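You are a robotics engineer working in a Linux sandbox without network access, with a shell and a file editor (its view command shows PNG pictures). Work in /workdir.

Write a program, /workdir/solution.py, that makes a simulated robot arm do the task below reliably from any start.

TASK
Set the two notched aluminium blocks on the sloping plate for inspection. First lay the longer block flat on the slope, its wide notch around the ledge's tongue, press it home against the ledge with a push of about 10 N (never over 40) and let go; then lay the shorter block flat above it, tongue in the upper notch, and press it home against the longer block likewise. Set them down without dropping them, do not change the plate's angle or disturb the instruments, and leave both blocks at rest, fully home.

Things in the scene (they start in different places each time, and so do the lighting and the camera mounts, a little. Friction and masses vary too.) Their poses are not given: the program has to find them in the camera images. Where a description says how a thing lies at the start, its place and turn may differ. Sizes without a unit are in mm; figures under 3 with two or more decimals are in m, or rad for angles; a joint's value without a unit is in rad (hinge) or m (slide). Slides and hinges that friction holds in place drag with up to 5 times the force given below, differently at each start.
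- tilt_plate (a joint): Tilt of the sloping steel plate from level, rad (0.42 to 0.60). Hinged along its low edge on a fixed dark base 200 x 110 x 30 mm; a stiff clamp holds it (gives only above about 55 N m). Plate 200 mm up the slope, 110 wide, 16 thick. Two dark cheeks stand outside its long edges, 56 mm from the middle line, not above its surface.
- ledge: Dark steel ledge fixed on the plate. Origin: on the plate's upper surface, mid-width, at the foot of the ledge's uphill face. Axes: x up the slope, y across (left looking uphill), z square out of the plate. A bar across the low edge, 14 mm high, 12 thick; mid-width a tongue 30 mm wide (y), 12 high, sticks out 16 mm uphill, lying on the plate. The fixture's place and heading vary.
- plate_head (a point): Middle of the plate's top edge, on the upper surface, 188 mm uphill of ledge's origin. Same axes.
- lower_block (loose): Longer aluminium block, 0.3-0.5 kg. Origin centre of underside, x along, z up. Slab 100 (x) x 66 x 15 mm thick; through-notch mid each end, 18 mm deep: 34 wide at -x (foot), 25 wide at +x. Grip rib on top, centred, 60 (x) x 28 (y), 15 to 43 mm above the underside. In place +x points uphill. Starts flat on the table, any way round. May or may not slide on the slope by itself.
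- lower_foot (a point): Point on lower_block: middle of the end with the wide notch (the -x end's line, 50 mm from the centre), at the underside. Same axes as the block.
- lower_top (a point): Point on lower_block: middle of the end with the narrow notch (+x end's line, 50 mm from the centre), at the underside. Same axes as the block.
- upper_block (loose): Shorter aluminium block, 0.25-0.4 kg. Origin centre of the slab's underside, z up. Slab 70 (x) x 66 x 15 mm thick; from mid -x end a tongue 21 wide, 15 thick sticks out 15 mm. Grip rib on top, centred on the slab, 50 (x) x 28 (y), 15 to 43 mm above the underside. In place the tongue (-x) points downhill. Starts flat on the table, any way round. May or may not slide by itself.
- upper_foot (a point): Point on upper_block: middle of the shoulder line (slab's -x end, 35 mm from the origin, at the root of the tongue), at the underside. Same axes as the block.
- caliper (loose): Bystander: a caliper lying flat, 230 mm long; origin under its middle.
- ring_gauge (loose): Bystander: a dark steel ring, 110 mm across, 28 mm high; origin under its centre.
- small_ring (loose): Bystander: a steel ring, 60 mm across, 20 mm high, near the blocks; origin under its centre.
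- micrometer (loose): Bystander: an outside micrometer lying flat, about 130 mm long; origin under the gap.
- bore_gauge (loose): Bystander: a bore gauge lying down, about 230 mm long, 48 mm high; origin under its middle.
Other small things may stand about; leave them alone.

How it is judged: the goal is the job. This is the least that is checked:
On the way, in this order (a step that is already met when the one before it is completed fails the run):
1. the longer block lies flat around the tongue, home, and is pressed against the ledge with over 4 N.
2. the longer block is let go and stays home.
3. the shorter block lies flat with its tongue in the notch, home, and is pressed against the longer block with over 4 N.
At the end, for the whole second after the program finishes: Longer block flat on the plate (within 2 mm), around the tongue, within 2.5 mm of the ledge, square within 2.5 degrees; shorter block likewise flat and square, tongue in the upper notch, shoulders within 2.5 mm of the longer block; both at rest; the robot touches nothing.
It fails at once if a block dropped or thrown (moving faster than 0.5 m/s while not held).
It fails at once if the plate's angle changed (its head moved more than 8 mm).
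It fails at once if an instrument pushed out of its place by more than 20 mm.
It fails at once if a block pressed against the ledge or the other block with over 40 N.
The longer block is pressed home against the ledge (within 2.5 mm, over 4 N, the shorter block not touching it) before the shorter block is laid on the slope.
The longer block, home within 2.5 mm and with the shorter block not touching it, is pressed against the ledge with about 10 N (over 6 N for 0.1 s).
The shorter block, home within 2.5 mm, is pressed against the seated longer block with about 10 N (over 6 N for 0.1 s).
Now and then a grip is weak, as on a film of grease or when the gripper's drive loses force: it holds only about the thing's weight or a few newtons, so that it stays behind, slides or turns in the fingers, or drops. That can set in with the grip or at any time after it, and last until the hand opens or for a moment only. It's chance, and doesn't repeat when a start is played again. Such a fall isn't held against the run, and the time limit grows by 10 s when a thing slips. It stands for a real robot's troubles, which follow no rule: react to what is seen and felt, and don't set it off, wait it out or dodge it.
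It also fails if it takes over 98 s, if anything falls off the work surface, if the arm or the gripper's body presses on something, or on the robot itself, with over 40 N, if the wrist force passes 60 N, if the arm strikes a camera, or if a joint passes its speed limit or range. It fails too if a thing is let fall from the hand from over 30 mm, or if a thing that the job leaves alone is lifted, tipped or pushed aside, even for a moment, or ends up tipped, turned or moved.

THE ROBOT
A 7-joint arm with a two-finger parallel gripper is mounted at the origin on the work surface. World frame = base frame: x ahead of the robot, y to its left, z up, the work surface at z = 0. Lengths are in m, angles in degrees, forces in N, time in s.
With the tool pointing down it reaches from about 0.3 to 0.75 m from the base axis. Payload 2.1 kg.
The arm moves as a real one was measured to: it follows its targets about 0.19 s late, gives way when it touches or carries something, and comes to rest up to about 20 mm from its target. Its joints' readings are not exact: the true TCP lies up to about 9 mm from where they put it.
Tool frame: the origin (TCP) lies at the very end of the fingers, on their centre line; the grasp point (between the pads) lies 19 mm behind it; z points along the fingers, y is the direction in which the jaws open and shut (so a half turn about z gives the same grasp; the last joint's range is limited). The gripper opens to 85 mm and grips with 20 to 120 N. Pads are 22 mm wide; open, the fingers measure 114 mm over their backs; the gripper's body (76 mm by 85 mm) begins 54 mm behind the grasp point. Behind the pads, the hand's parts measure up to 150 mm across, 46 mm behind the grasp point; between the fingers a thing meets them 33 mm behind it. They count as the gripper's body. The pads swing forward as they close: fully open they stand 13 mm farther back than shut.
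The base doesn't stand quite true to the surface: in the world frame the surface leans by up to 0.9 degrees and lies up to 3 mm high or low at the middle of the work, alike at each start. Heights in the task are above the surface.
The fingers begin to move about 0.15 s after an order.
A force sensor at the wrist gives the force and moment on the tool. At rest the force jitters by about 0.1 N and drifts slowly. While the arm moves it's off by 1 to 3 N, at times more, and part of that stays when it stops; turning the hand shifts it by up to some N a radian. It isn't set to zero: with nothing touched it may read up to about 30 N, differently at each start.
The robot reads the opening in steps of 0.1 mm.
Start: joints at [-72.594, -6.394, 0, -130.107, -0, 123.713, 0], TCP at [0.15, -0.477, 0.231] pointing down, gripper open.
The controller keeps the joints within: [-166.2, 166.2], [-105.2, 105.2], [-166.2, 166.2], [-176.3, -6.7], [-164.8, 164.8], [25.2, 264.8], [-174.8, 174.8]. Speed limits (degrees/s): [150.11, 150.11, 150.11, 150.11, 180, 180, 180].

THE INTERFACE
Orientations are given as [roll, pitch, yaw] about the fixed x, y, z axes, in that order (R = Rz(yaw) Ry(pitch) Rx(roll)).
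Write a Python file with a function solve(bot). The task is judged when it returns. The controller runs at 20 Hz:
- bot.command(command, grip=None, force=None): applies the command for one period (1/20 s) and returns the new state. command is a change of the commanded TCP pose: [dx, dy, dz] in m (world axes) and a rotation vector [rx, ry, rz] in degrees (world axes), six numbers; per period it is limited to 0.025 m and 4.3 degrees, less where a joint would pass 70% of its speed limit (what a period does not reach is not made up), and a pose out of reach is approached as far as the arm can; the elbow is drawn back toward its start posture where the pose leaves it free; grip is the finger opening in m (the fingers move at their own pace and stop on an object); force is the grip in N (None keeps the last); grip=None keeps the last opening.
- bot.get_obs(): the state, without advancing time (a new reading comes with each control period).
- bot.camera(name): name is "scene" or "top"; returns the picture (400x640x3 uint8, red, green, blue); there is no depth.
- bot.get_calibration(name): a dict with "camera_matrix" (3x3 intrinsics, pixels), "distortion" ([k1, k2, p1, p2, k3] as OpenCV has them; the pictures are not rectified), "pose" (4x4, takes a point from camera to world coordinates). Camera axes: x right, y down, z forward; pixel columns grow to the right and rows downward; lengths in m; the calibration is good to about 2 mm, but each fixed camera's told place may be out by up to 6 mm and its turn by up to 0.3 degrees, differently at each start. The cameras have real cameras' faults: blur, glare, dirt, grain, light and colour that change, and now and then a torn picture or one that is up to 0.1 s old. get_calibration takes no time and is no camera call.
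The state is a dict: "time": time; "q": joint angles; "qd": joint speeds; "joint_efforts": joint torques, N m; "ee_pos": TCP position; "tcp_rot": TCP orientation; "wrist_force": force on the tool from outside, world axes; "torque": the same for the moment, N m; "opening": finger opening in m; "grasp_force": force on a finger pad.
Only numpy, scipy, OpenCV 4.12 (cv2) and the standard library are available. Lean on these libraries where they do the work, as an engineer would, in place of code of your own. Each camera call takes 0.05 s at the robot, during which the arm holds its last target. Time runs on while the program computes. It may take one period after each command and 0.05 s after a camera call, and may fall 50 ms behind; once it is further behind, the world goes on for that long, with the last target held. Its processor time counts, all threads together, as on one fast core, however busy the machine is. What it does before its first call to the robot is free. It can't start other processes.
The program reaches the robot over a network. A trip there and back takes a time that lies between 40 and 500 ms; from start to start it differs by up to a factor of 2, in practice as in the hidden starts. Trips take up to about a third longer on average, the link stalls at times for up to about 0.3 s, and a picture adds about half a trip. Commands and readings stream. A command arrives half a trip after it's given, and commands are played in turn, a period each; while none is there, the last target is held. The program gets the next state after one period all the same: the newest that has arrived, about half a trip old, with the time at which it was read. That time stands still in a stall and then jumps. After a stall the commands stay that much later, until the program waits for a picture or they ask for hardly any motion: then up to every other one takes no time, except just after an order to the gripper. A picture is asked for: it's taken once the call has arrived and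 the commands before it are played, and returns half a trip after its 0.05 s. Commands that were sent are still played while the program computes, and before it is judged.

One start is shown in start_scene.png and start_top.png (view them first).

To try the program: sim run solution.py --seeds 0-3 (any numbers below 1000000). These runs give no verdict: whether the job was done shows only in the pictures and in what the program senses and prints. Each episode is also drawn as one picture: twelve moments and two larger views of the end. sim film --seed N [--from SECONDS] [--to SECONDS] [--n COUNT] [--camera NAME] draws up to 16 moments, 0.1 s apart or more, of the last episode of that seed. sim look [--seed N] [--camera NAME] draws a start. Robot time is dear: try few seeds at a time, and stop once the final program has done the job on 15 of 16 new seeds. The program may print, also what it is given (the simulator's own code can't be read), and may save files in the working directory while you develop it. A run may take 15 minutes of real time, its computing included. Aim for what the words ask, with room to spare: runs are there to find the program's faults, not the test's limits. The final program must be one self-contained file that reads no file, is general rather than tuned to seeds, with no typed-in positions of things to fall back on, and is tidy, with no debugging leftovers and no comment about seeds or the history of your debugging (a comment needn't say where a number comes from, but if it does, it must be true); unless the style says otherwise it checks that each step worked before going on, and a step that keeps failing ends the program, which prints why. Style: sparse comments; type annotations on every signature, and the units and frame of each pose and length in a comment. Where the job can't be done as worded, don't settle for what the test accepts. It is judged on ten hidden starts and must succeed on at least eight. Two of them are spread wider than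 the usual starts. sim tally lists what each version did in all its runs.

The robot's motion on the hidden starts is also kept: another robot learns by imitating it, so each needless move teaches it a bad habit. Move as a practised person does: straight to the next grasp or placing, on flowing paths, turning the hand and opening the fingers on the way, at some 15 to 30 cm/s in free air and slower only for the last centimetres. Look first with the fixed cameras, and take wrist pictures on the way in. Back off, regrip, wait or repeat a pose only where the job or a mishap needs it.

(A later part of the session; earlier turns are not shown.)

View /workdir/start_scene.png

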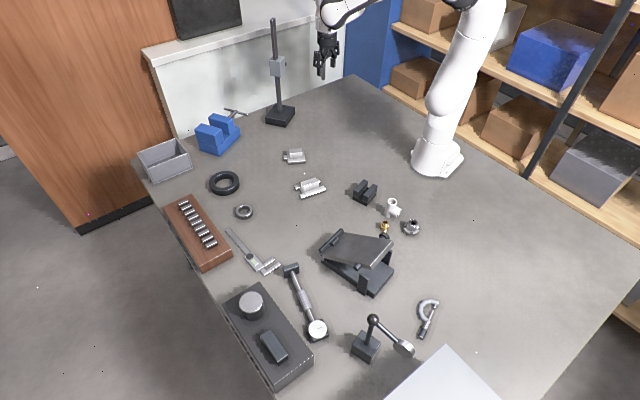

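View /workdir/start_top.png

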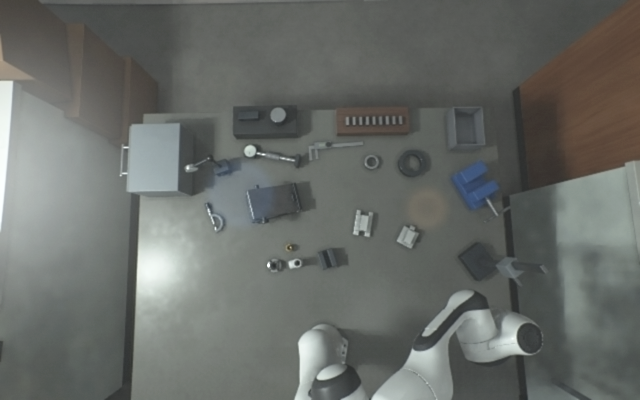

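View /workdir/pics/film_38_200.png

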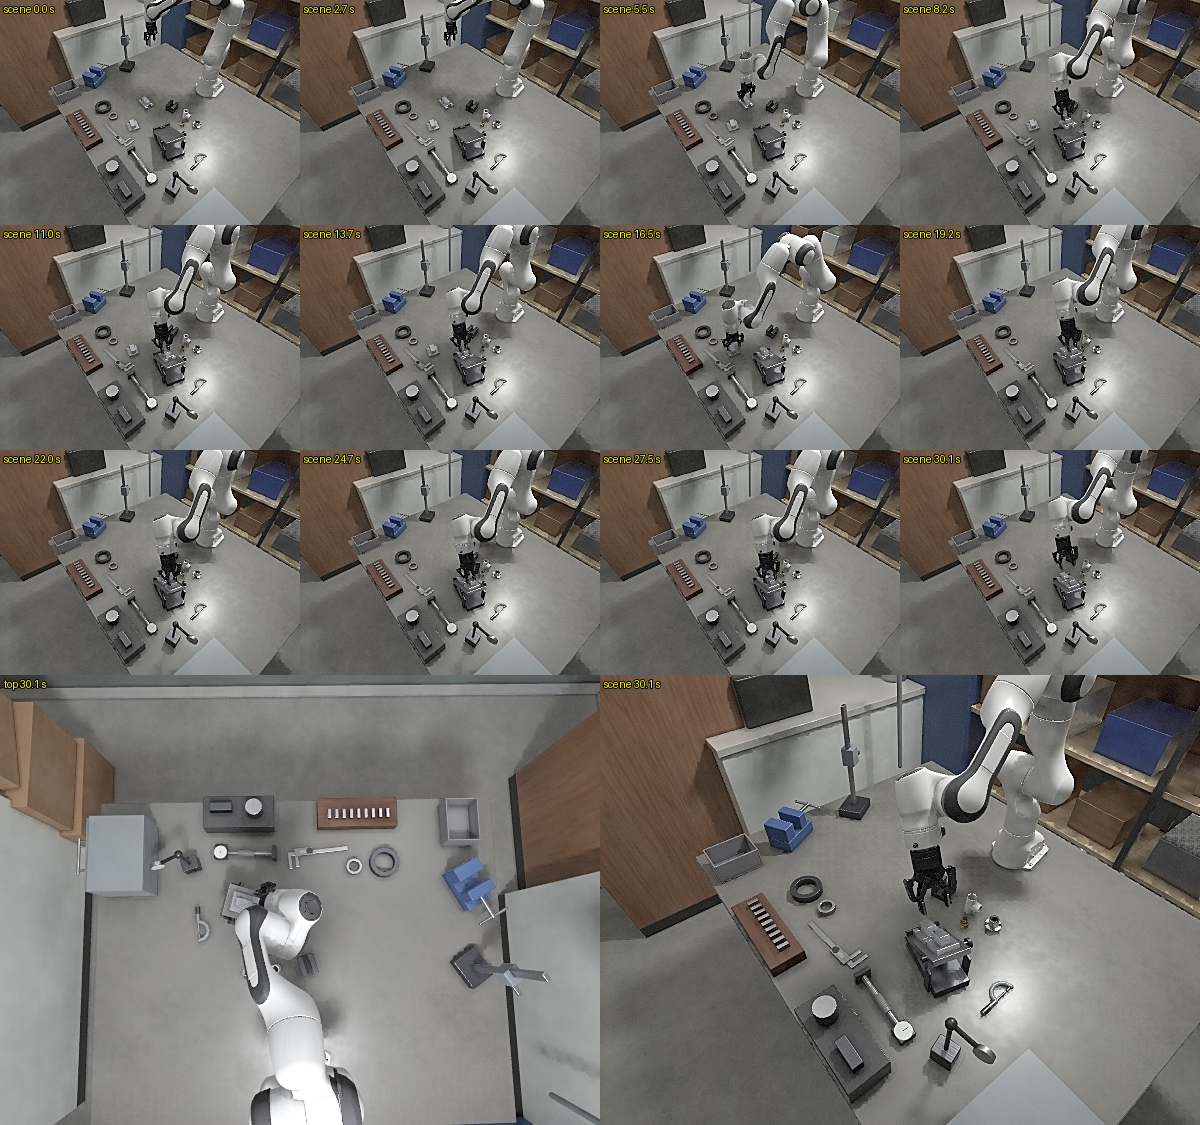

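```bash
cd /workdir && sim run solution.py --seeds 204-207 | tee -a final.txt; cat > fe.py <<'EOF'
import cv2,sys,glob,os,numpy as np
ims=[]
for s in range(int(sys.argv[1]),int(sys.argv[2])+1):
    f=max(glob.glob('pics/film_*_%d.png'%s),key=os.path.getmtime); im=cv2.imread(f)[875:1015,860:1010].astype('f4')
    im=(255*((im-im.min())/(im.max()-im.min()))**.8).astype('u1'); im=cv2.resize(im,None,fx=5,fy=5,interpolation=cv2.INTER_CUBIC); cv2.putText(im,str(s),(5,25),0,.9,(0,0,255),2); ims.append(im)
while len(ims)%2: ims.append(0*ims[0])
cv2.imwrite(sys.argv[3],np.vstack([np.hstack(ims[i:i+2]) for i in range(0,len(ims),2)]))
EOF
python3 fe.py 200 203 z1.png; python3 fe.py 204 207 z2.png
```

View /workdir/z1.png

View /workdir/z2.png

```text
seed 204: ran (35.03 s, 2.21 s of it while the program computed)
  peaks (forces smoothed over 0.04 s; joint_speed as a share of its limit): {'wrist_N': 11.31, 'joint_speed': 0.4}
  printed:
    Both blocks are home.
seed 205: ran (33.38 s, 2.27 s of it while the program computed)
  peaks (forces smoothed over 0.04 s; joint_speed as a share of its limit): {'wrist_N': 11.87, 'joint_speed': 0.4}
  printed:
    Both blocks are home.
seed 206: ran (30.01 s, 2.01 s of it while the program computed)
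  peaks (forces smoothed over 0.04 s; joint_speed as a share of its limit): {'wrist_N': 11.66, 'joint_speed': 0.43}
  printed:
    Both blocks are home.
seed 207: ran (33.33 s, 1.88 s of it while the program computed)
  peaks (forces smoothed over 0.04 s; joint_speed as a share of its limit): {'wrist_N': 10.8, 'joint_speed': 0.39}
  printed:
    Both blocks are home.
seed 204 drawn, picture: /workdir/pics/film_42_204.png
seed 205 drawn, picture: /workdir/pics/film_42_205.png
seed 206 drawn, picture: /workdir/pics/film_42_206.png
seed 207 drawn, picture: /workdir/pics/film_42_207.png
4 run
```

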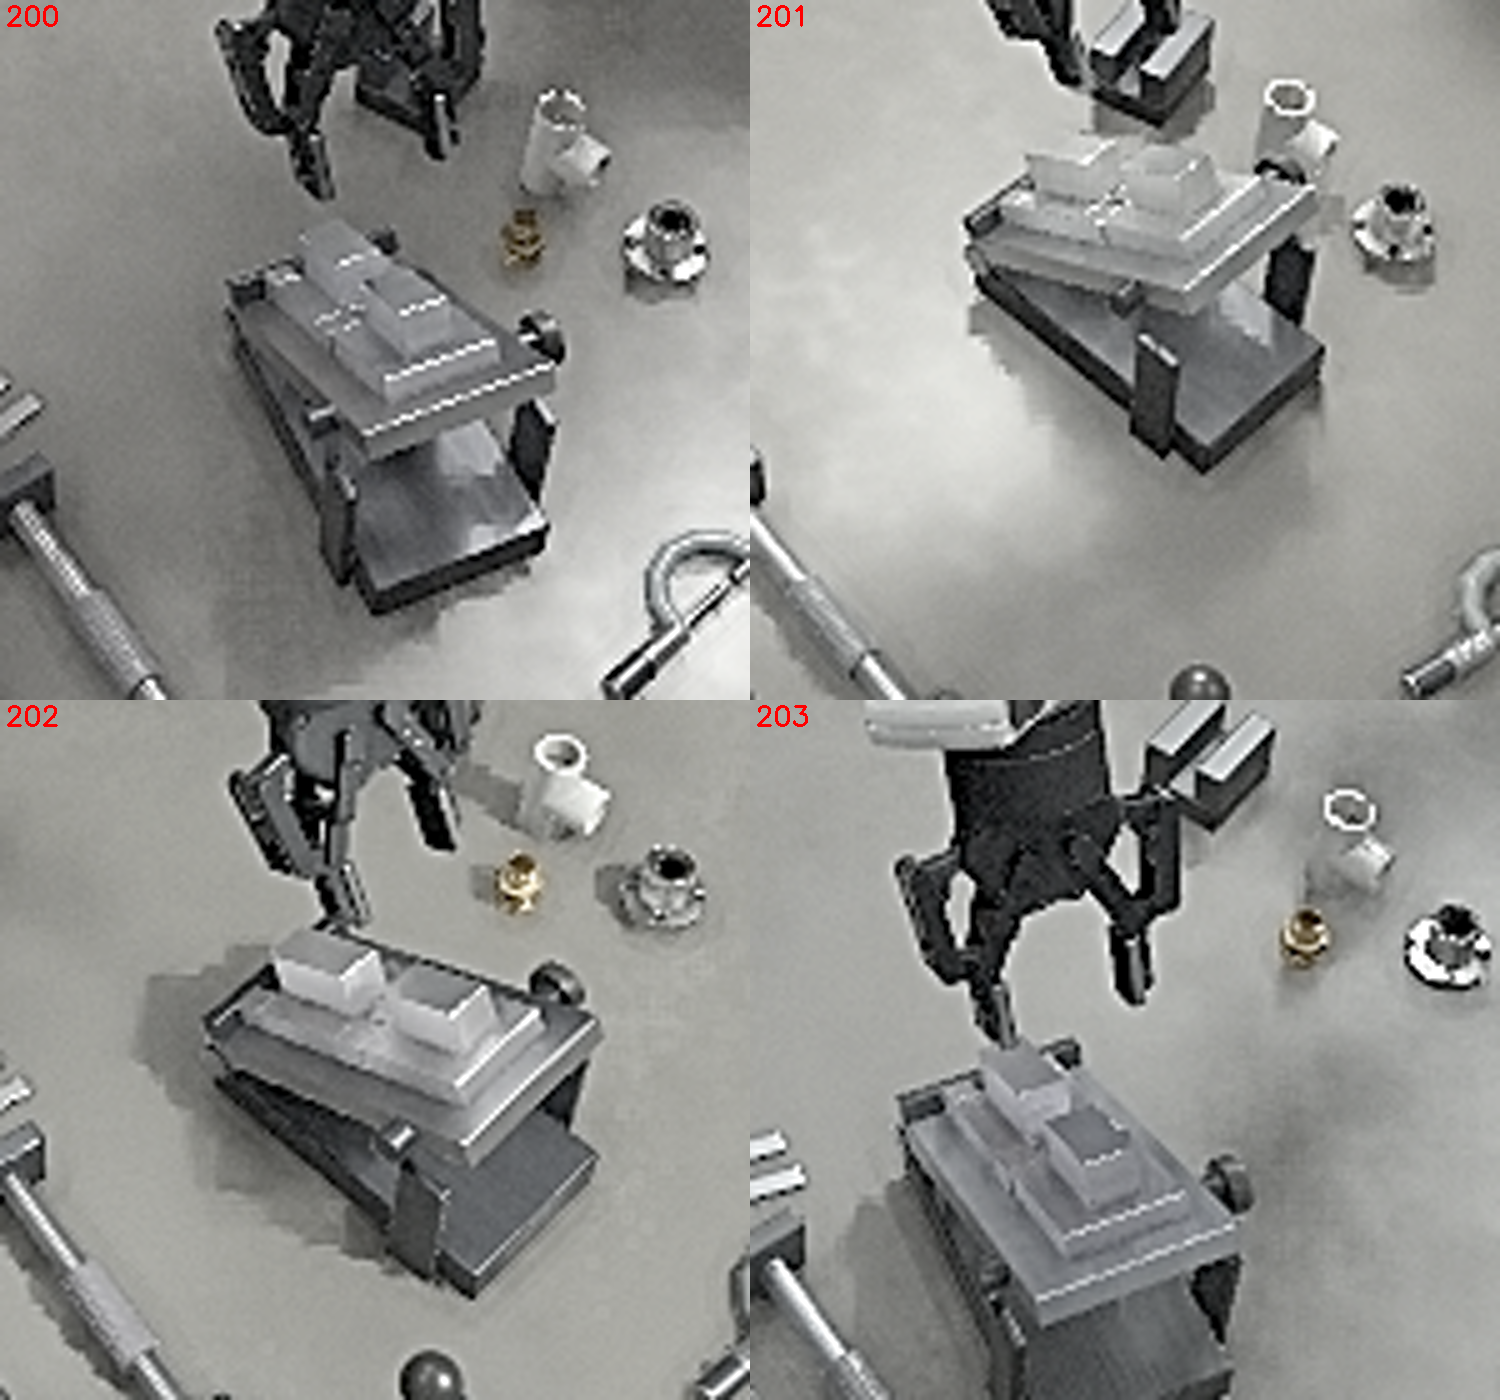

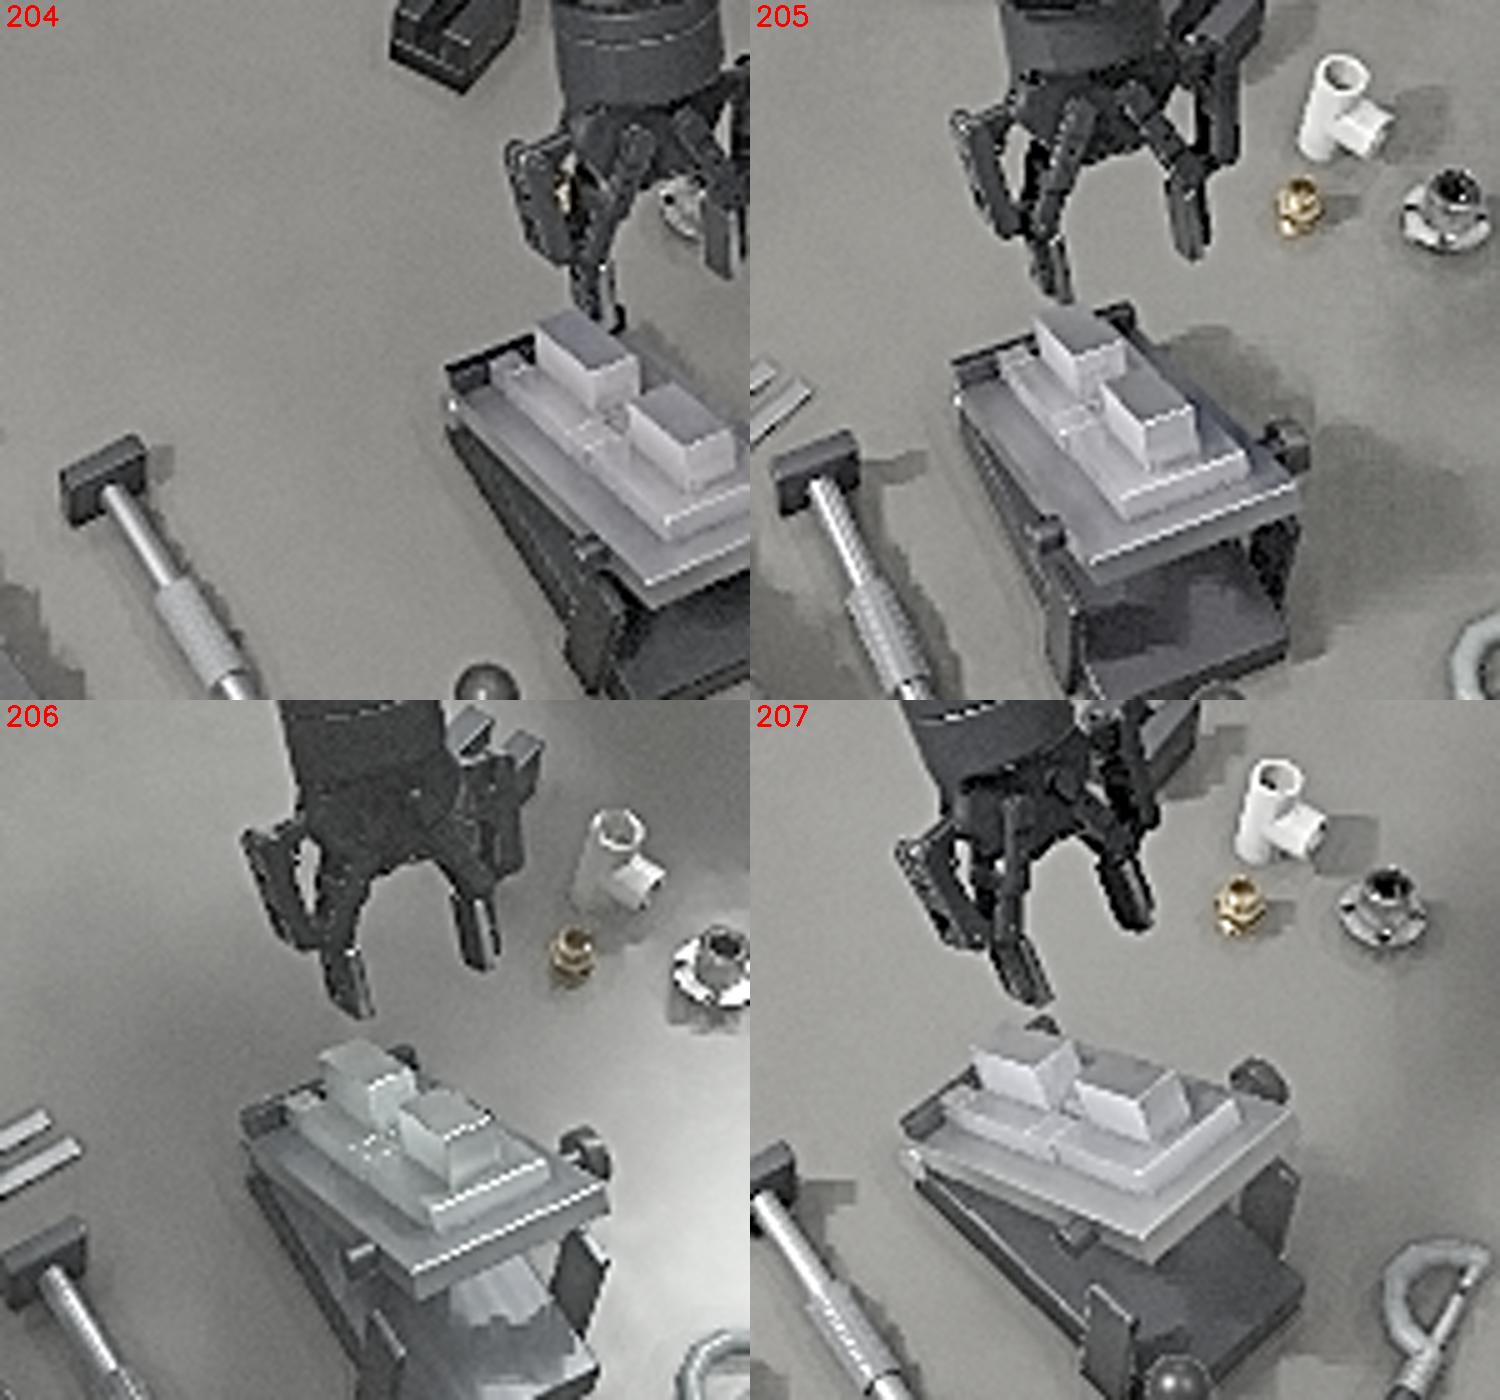

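```bash
cd /workdir && sim run solution.py --seeds 208-211 | tee -a final.txt; python3 fe.py 208 211 z1.png; sed -n '/^class Contact/,$p' solution.py
```

View /workdir/z1.png

```text
seed 208: ran (35.02 s, 1.78 s of it while the program computed)
  peaks (forces smoothed over 0.04 s; joint_speed as a share of its limit): {'wrist_N': 11.83, 'joint_speed': 0.56}
  printed:
    Both blocks are home.
seed 209: ran (35.06 s, 1.97 s of it while the program computed)
  peaks (forces smoothed over 0.04 s; joint_speed as a share of its limit): {'wrist_N': 13.24, 'joint_speed': 0.4}
  printed:
    longer block: it gives way under the push
    Both blocks are home.
seed 210: ran (34.8 s, 1.92 s of it while the program computed)
  peaks (forces smoothed over 0.04 s; joint_speed as a share of its limit): {'wrist_N': 12.14, 'joint_speed': 0.46}
  printed:
    longer block: it is not in the fingers
    Both blocks are home.
seed 211: ran (31.04 s, 1.81 s of it while the program computed)
  peaks (forces smoothed over 0.04 s; joint_speed as a share of its limit): {'wrist_N': 11.17, 'joint_speed': 0.21}
  printed:
    Both blocks are home.
seed 208 drawn, picture: /workdir/pics/film_46_208.png
seed 209 drawn, picture: /workdir/pics/film_46_209.png
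seed 210 drawn, picture: /workdir/pics/film_46_210.png
seed 211 drawn, picture: /workdir/pics/film_46_211.png
4 run
class Contact:
    """Guides the held block on the plate by touch. Positions (m) and forces (N) are in the slope frame."""

    def __init__(self, arm: Arm, block: Block, slope: Array, grasp: Array, offset: Array, tare: Array) -> None:
        self.arm, self.block = arm, block
        self.slope, self.axes = slope, slope[:3, :3]  # world
        self.grasp, self.held = grasp, np.linalg.inv(grasp)  # TCP in the block's frame, block in the tool frame
        self.offset = offset.copy()  # where the arm reads the block to be, less where it is
        self.tare = tare  # the wrench with the block hanging free
        self.asked = [np.zeros(3)] * 20  # contact force wanted in each period so far
        self.extra = np.zeros(3)  # push added to reach it
        self.friction = 0.6  # coefficient, until it has been felt
        self.rates = np.array([0.025, LEVELLING, 0.025])  # rad/s at which the hand gives way to a tipping block
        self.leaning = np.zeros(3)  # about each axis, the way it last tipped
        self.tipping = np.zeros(3)  # about each axis, the moment as a share of the one that tips it

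    def place(self, tcp: Optional[Array] = None) -> Array:
        """The block's origin for a TCP pose (world), by default the measured one."""
        tcp = self.arm.pose if tcp is None else tcp
        return ((tcp @ self.held)[:3, 3] - self.slope[:3, 3]) @ self.axes - self.offset

    def short(self) -> float:
        """Distance left to home."""
        return self.place()[0] - self.block.home

    def felt(self, count: int = 3) -> tuple[Array, Array]:
        """Contact force, and its moment (N m) about the middle of the slab."""
        wrench = self.arm.wrench(count) - self.tare
        lever = -(TOOL + GRASP_HEIGHT - 0.007) * self.arm.pose[:3, 2]
        return wrench[:3] @ self.axes, (wrench[3:] + np.cross(lever, wrench[:3])) @ self.axes

    def step(self, velocity: Sequence[float] = (0, 0), press: Optional[float] = None, seat: float = SEAT,
             square: bool = False) -> None:
        """One period: move at velocity (m/s), or press downhill, while the plate levels the block."""
        arm = self.arm
        check_held(arm)
        force, moment = self.felt()
        forced = np.array([press is not None, 0, 1])
        self.asked.append(self.asked[-1] + np.clip((press or 0, 0, seat) - self.asked[-1], -1.2, 1.2))
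        error = np.clip(self.asked[-arm.lag] - force, -3, 3)
        self.extra = forced * np.clip(self.extra + arm.fresh * 0.35 / arm.lag * error, -5, 5)

        lead = self.place() - self.place(arm.goal)
        follow = forced * np.clip(0.15 * (lead - np.clip(lead, -0.001, 0.001)), -0.015 * DT, 0.015 * DT)
        limits = np.array([0.033, self.block.half_length, 0.033]) * np.maximum(force[[2, 2, 0]], 5)
        self.tipping = np.clip(moment / limits, -1, 1) * (1, 1, square)
        excess = self.tipping - np.clip(self.tipping, -0.3, 0.3)
        self.rates = np.where(excess * self.leaning < 0, np.maximum(self.rates / 3, 0.008), self.rates)
        self.leaning = np.where(excess != 0, np.sign(excess), self.leaning)
        turn = self.rates * DT * excess
        shift = np.r_[velocity, 0] * DT + arm.fresh * follow
        goal = moved(arm.goal @ self.held, self.axes @ shift, arm.fresh * self.axes @ turn) @ self.grasp
        arm.step(goal, -self.axes @ (self.asked[-1] + self.extra), self.axes.T[[0, 1, 2] if square else [0, 2]])

    def rebase(self, axis: int, beyond: float = 0.0) -> None:
        """Bring the goal back to the hand (plus beyond) along an axis, keeping up the force there."""
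        arm = self.arm
        lead = (self.place(arm.goal) - self.place())[axis] - beyond
        arm.goal = moved(arm.goal, -lead * self.axes[:, axis])
        arm.unsettled = arm.lag
        now = self.asked[-1].copy()
        now[axis] = max(self.felt()[0][axis], 0) * (axis != 1)
        self.asked += [now] * arm.lag

    def touch_down(self) -> None:
        """Lower the block until it meets the plate."""
        arm, normal = self.arm, self.axes[:, 2]
        rough, free = self.tare, []
        for k in range(70):
            check_held(arm)
            if arm.lag - 4 <= k <= arm.lag + 3 and (arm.wrenches[-1] - rough)[:3] @ normal < 1.8:
                free.append(arm.wrenches[-1])
                self.tare = np.median(free, 0)
            arm.step(moved(arm.goal, -CREEP * DT * normal), yielding=[normal])
            if k >= 3 and self.felt()[0][2] > (1.8 if len(free) > 3 else 3.5):
                break
        else:
            raise GiveUp("the plate is not where the cameras showed it")
        self.rebase(2)

    def level(self) -> None:
        """Press the block onto the plate until it no longer stands on one end."""
        arm = self.arm
        calm = 0
        for k in range(160):
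            self.step(seat=8.0)
            calm = calm + 1 if abs(self.tipping[1]) < 0.55 or self.rates[1] < LEVELLING else 0
            if calm >= 4 and k >= arm.lag and self.felt()[0][2] > 5:
                self.rates = np.minimum(self.rates, 0.025)
                return
            if k > 30 and not calm:
                self.rates[1] = 0.15
        raise Mishap("it does not come to lie flat")

    def slide(self, lane: float) -> None:
        """Slide downhill along y = lane until something stops the block."""
        arm = self.arm
        self.rebase(0)
        self.asked[-1] = self.asked[-1] * (0, 0, 1)
        lined_up, trail, drags = False, [], []
        for k in range(200):
            goal, here = self.place(arm.goal), self.place()
            lined_up = lined_up or abs(lane - here[1]) < 0.001 and abs(lane - goal[1]) < 1e-4 or k > 40
            go = lined_up or goal[0] - self.block.home > TONGUE + 0.005
            self.step((-CREEP * go, np.clip((lane - goal[1]) / DT, -0.02, 0.02)))
            if self.short() < -0.012:
                raise Mishap("the fingers slide along the rib")
            if not arm.fresh:
                continue
            force = self.felt()[0]
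            trail.append((self.short(), arm.trim))
            still = [trim for x, trim in trail if x < self.short() + 0.0005]
            if len(still) < min(4, len(trail)):
                drags.append(force[0])
            if len(drags) > 6:
                self.friction = float(np.clip(np.median(drags[-15:]) / SEAT, 0.1, 0.8))
            if len(still) >= 4 and force[0] > self.friction * SEAT + 2.0:
                arm.trim = still[0]
                return self.rebase(0)
        raise Mishap("nothing stops it")

    def find_notch(self) -> None:
        """Feel sideways, away from the corner that has caught, until the tongue is in the notch."""
        for _ in range(5):
            self.step(press=5.0)
        force, moment = self.felt(6)
        corner = -(moment[2] + 0.05 * force[1]) / max(force[0], 1.0)  # m, left of the block's middle
        first = self.block.dodge * (1 if corner > 0 else -1)
        start, trim = self.place(), self.arm.trim
        for side, reach in ((first, 0.008), (-first, 0.014), (first, 0.018)):
            for _ in range(120):
                self.step((0, 0.009 * side), press=5.0, seat=4.0)
                gone, force = self.place() - start, self.felt()[0]
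                at_wall = -side * force[1] > 2.5 + max(self.friction, 0.25) * 9.0
                if gone[0] < -0.0025 or at_wall:
                    self.arm.trim = trim
                    return self.rebase(1, side * (-0.0015 if at_wall else 0.0005))
                if side * gone[1] > reach:
                    break
            self.rebase(1)
        for _ in range(40):
            self.step((0, np.clip((start - self.place(self.arm.goal))[1] / DT, -0.015, 0.015)), press=3.0, seat=4.0)
        self.arm.trim = trim
        raise Misfit("tongue and notch do not go together")

    def press(self) -> None:
        """Press the block home until the force has stood steady."""
        start, trail = self.short(), []
        push = PRESS + self.friction * SEAT
        for _ in range(100):
            self.step(press=push, seat=SEAT + 1, square=True)
            if self.short() < start - 0.007:
                raise Mishap("it gives way under the push")
            if self.arm.fresh:
                trail = trail + [self.short()] if self.felt()[0][0] > push - 1.5 else []
            steady = len(trail) >= 6 and abs(trail[-6] - trail[-1]) < 0.0005
            if steady and (np.abs(self.tipping[1:]).max() < 0.7 or len(trail) > 20):
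                return
        raise Mishap("the push does not build up")

    def ease(self) -> None:
        """Take the push away and leave the block's weight to the plate."""
        arm = self.arm
        push = self.asked[-1] + self.extra
        rest = np.array([1.5, 0, arm.payload * self.axes[2, 2]])
        for share in np.linspace(0, 1, 7)[1:]:
            arm.step(arm.goal, -self.axes @ (push + share * (rest - push)), np.eye(3))


# ---------------------------------------------------------------- the job

CAMERAS = ("scene", "top")
SEEN = 0.4  # share of a thing's edges that must be found, per camera
SHADED = 0.27  # least match of a block's shading on the slope
SIGHT_BIAS = np.array([-0.003, 0.001])  # m, slope frame: where the scene camera sees a block, less where it is
ARM_OFFSET = np.array([0.0, -0.006, 0.0])  # m, world: the arm's reading at a place, less the cameras'
ARM_SKEW = np.radians([-0.55, -0.55, 0.25])  # rotation vector, world: the same for the hand's turn
NOT_HOME = 0.0075  # m short of home, as seen, beyond which the tongue is not in the notch
TRIES = 5


def survey(arm: Arm) -> tuple[View, Fit, dict[Block, Fit]]:
    """The scene camera's view of the bare plate, the fixture and both blocks."""
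    for _ in range(3):
        views = arm.look(CAMERAS, 2)
        fixture = find_fixture(views)
        longer = find_on_table(views, LONGER, lambda p: True)
        shorter = longer and find_on_table(views, SHORTER, lambda p: np.linalg.norm(p - longer.params[:2]) > 0.06)
        if shorter and all(fit.scores.mean() > SEEN - 0.05 for fit in (fixture, longer, shorter)):
            return views[0], fixture, {LONGER: longer, SHORTER: shorter}
    raise GiveUp("cannot make out the fixture and both blocks")


class Job:
    def __init__(self, bot: Any) -> None:
        self.arm = Arm(bot)
        self.lookout = self.arm.pose  # TCP pose (world) at which the arm hides nothing
        self.bare, self.fixture, self.first_seen = survey(self.arm)
        self.parts = fixture_parts(self.fixture.params)
        self.slope = self.parts[0][1]  # world pose
        self.places = {block: standing(fit.params) for block, fit in self.first_seen.items()}  # world poses
        self.offset = ARM_OFFSET @ self.slope[:3, :3]  # m, slope frame: the arm's reading, less the cameras'
        self.sight_bias = SIGHT_BIAS.copy()  # m, slope frame
        self.lane = 0.0  # m, slope y of the notch
        self.grasp = GRASPS[0]  # TCP pose in the frame of the block last grasped

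    def obstacles(self, block: Block) -> Parts:
        return [*self.parts, *((other.solid, pose) for other, pose in self.places.items() if other is not block)]

    def home(self, block: Block) -> Array:
        """World pose of the block when it is home."""
        return self.slope @ frame((block.home, self.lane, 0))

    def in_lane(self, block: Block) -> bool:
        """Whether the block lies on the plate so that it only needs sliding home."""
        local = np.linalg.inv(self.home(block)) @ self.places[block]
        return bool(local[0, 0] > np.cos(0.1) and np.abs(local[1:3, 3]).max() < 0.012)

    def travel(self, end: Array, block: Block, arriving: bool) -> None:
        """Take the open hand to a TCP pose (world)."""
        arm = self.arm
        gap = np.abs(np.linalg.inv(end) @ arm.goal - np.eye(4))
        if gap[:3, :3].max() < 0.2 and np.all(gap[:3, 3] < (0.06, 0.012, 0.02)):
            path = curve(arm.goal, [], end)
        else:
            leaving = any(np.linalg.norm(arm.goal[:3, 3] - pose[:3, 3]) < 0.08 for pose in self.places.values())
            path = arc(arm.goal, end, HAND.corners[:24], self.obstacles(block), leaving or not arriving, arriving)
        for pose in timed(path):
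            arm.step(pose, grip=OPEN)

    def pick(self, block: Block) -> Array:
        """Grasp the block by its rib; returns the empty hand's wrench (world axes)."""
        arm = self.arm
        offset = self.slope[:3, :3] @ self.offset if self.in_lane(block) else ARM_OFFSET  # m, world
        place = moved(self.places[block], offset, ARM_SKEW)

        def effort(grasp: Array) -> float:
            take, lay = place @ grasp, self.home(block) @ grasp
            strain = max(0, abs(wrist_angle(take)) - WRIST_RANGE, abs(wrist_angle(lay)) - WRIST_RANGE)
            return abs(spin_between(arm.goal, take)) + 1.5 * abs(spin_between(take, lay)) + 40 * strain

        self.grasp = min(GRASPS, key=effort)
        self.travel(place @ self.grasp, block, arriving=True)
        empty = arm.wrench(6)
        for _ in range(arm.lag + 14):
            arm.step(arm.goal, yielding=[arm.goal[:3, 2]], grip=0.0, force=GRIP)
            if arm.obs["grasp_force"] > 0.6 * GRIP:
                break
        check_held(arm)
        if arm.obs["grasp_force"] < 0.3 * GRIP:
            raise Mishap("the fingers do not grip")
        arm.payload = block.weight
        return empty

    def carry(self, block: Block) -> None:
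        """Bring the block to just above the plate, a little uphill of the tongue's reach."""
        arm = self.arm
        hover = self.home(block) @ frame(self.offset + (TONGUE + 0.014, 0, 0.016))
        hover = moved(hover, np.zeros(3), ARM_SKEW) @ self.grasp  # TCP, world
        load = apply(np.linalg.inv(self.grasp), block.solid.corners)  # m, tool frame
        for pose in timed(arc(arm.goal, hover, load, self.obstacles(block), True, True), CREEP):
            arm.step(pose)
            check_held(arm)

    def sight(self, block: Block, near: Array, reach: float) -> Optional[Array]:
        """Position (m, slope frame) of the block on the plate, if the scene camera shows it within reach of near."""
        error = self.fixture.shifts[0]
        for _ in range(2):
            view, = self.arm.look(CAMERAS[:1])
            pose = self.slope @ frame(np.r_[near[:2] + self.sight_bias, 0])
            hand = moved(self.arm.pose, -self.slope[:3, :3] @ self.offset)
            others = [(solid, moved(place, error)) for solid, place in [(HAND, hand), *self.obstacles(block)[3:]]]
            shift, score = match_shading(view, self.bare, block, moved(pose, error), reach, others)
            if score > SHADED:
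                return np.r_[near[:2] + shift, 0]
        return None

    def release(self) -> None:
        arm = self.arm
        arm.payload = 0.0
        for _ in range(5):
            arm.step(arm.goal, yielding=np.eye(3), grip=OPEN)

    def await_open(self) -> None:
        for _ in range(40):
            if self.arm.obs["opening"] > OPEN - 0.015:
                return
            self.arm.step(self.arm.goal, yielding=np.eye(3), grip=OPEN)
        raise GiveUp("the fingers do not open")

    def seat(self, block: Block, contact: Contact) -> None:
        """Slide the block home, press it there and let go."""
        try:
            contact.level()
            seen = self.sight(block, contact.place(), 0.018)
            if seen is not None:
                # The shorter block keeps the arm's lane from the longer one, which is finer than the camera's.
                contact.offset += (contact.place() - seen) * (1, block is LONGER, 1)
                self.offset[1] = contact.offset[1]
            contact.slide(self.lane if contact.short() > TONGUE else contact.place()[1])
            if contact.short() > (NOT_HOME / 2 if seen is None else NOT_HOME):
                contact.find_notch()
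                contact.slide(contact.place(self.arm.goal)[1])
            contact.press()
        finally:
            left_at = np.clip(contact.place()[:2], (block.home, -0.01), (1, 0.01))  # m, slope frame
            self.places[block] = self.slope @ frame(np.r_[left_at, 0])
            contact.ease()
        self.release()
        seen = self.sight(block, contact.place(), 0.024)
        self.await_open()
        if seen is not None:
            short = seen[0] - block.home
            slipped = seen[0] - contact.place()[0] > 0.005
            if short > (NOT_HOME if slipped else 0.7 * TONGUE):
                raise Mishap("it is not home")
            self.sight_bias[0] += 0.7 * np.clip(short, -NOT_HOME, NOT_HOME)
        self.lane = contact.place()[1]
        self.places[block] = self.home(block)

    def place(self, block: Block) -> None:
        arm, lying = self.arm, self.in_lane(block)
        empty = self.pick(block)
        if lying:
            tare = empty - np.r_[block.weight * UP, 0, 0, 0]
            contact = Contact(arm, block, self.slope, self.grasp, self.offset, tare)
        else:
            self.carry(block)
            contact = Contact(arm, block, self.slope, self.grasp, self.offset, arm.wrench(16))
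            contact.touch_down()
        self.seat(block, contact)

    def halt(self) -> None:
        """Brake smoothly."""
        arm = self.arm
        pace = twist(arm.goals[-2], arm.goals[-1])
        for share in np.linspace(1, 0, 2 + int(np.linalg.norm(pace[:3]) / DT ** 2 / (1.5 * ACCELERATION)))[1:]:
            arm.step(moved(arm.goal, share * pace[:3], share * pace[3:]))

    def stayed(self, block: Block) -> bool:
        """Whether the scene camera shows the block about where it last lay; if so, updates its place."""
        if self.in_lane(block):
            seen = self.sight(block, (np.linalg.inv(self.slope) @ self.places[block])[:3, 3], 0.03)
            if seen is not None:
                self.places[block] = self.slope @ frame(seen)
            return seen is not None
        first = self.first_seen[block]
        views = self.arm.look(CAMERAS[:1])
        fit = track(views, first.shifts[:1], block, self.places[block], (0, 0), 0.018, [-0.15, 0, 0.15],
                    [(HAND, self.arm.pose)])
        if fit.scores[0] < max(SEEN, 0.8 * first.scores[0]):
            return False
        self.places[block] = self.places[block] @ standing(fit.params)
        return True

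    def seek(self, block: Block) -> None:
        """Clear the cameras' view and find the block on the table or on the plate."""
        last = self.arm.pose @ np.linalg.inv(self.grasp)  # the block's world pose had it stayed in the hand
        others = self.obstacles(block)
        facing = last[:3, 0] @ self.slope[:3, :3]
        yaws = ALL_ROUND[np.cos(ALL_ROUND - np.arctan2(facing[1], facing[0])) > 0]
        reach = (PLATE.hi[0, 0] - block.home) / 2 + 0.005  # m
        middle = np.array([(PLATE.hi[0, 0] + block.home) / 2, 0])  # m, slope frame: of the plate's free part
        self.travel(self.lookout, block, arriving=False)

        def allowed(p: Array) -> bool:  # m, world x y
            return bool(np.linalg.norm(p - last[:2, 3]) < 0.4 and np.linalg.norm(p - others[-1][1][:2, 3]) > 0.05)

        for _ in range(2):
            views = self.arm.look(CAMERAS, 2)
            on_plate = track(views, self.fixture.shifts, block, self.slope, middle, reach, yaws, others)
            found = [(on_plate, self.slope), (find_on_table(views, block, allowed), np.eye(4))]
            fit, surface = max((f for f in found if f[0]), key=lambda f: f[0].scores.sum())
            if fit.scores.mean() > SEEN and (fit is on_plate or not is_overturned(views, block, fit)):
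                self.places[block] = surface @ standing(fit.params)
                return
        raise GiveUp(f"the {block.name} is not to be seen standing upright on the table or the plate")

    def recover(self, block: Block, mishap: Mishap) -> None:
        """Let go and find out where the block now is."""
        between_fingers = holds_rib(self.arm)
        self.halt()
        self.release()
        self.await_open()
        if not self.stayed(block) and not between_fingers:
            self.seek(block)
        if isinstance(mishap, Misfit) and block is LONGER:
            self.places[block] = self.places[block] @ frame(yaw=np.pi)  # take the narrow notch to be downhill

    def run(self) -> None:
        for block in (LONGER, SHORTER):
            for tries_left in reversed(range(TRIES)):
                try:
                    self.place(block)
                    break
                except Mishap as mishap:
                    print(f"{block.name}: {mishap}")
                    if not tries_left:
                        raise GiveUp(f"the {block.name} failed {TRIES} times") from mishap
                    self.recover(block, mishap)
        start = self.arm.goal
        for pose in timed(curve(start, [], moved(start, -0.08 * start[:3, 2]))):
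            self.arm.step(pose)


def solve(bot: Any) -> None:
    try:
        Job(bot).run()
        print("Both blocks are home.")
    except GiveUp as reason:
        print(f"Stopped: {reason}.")
```

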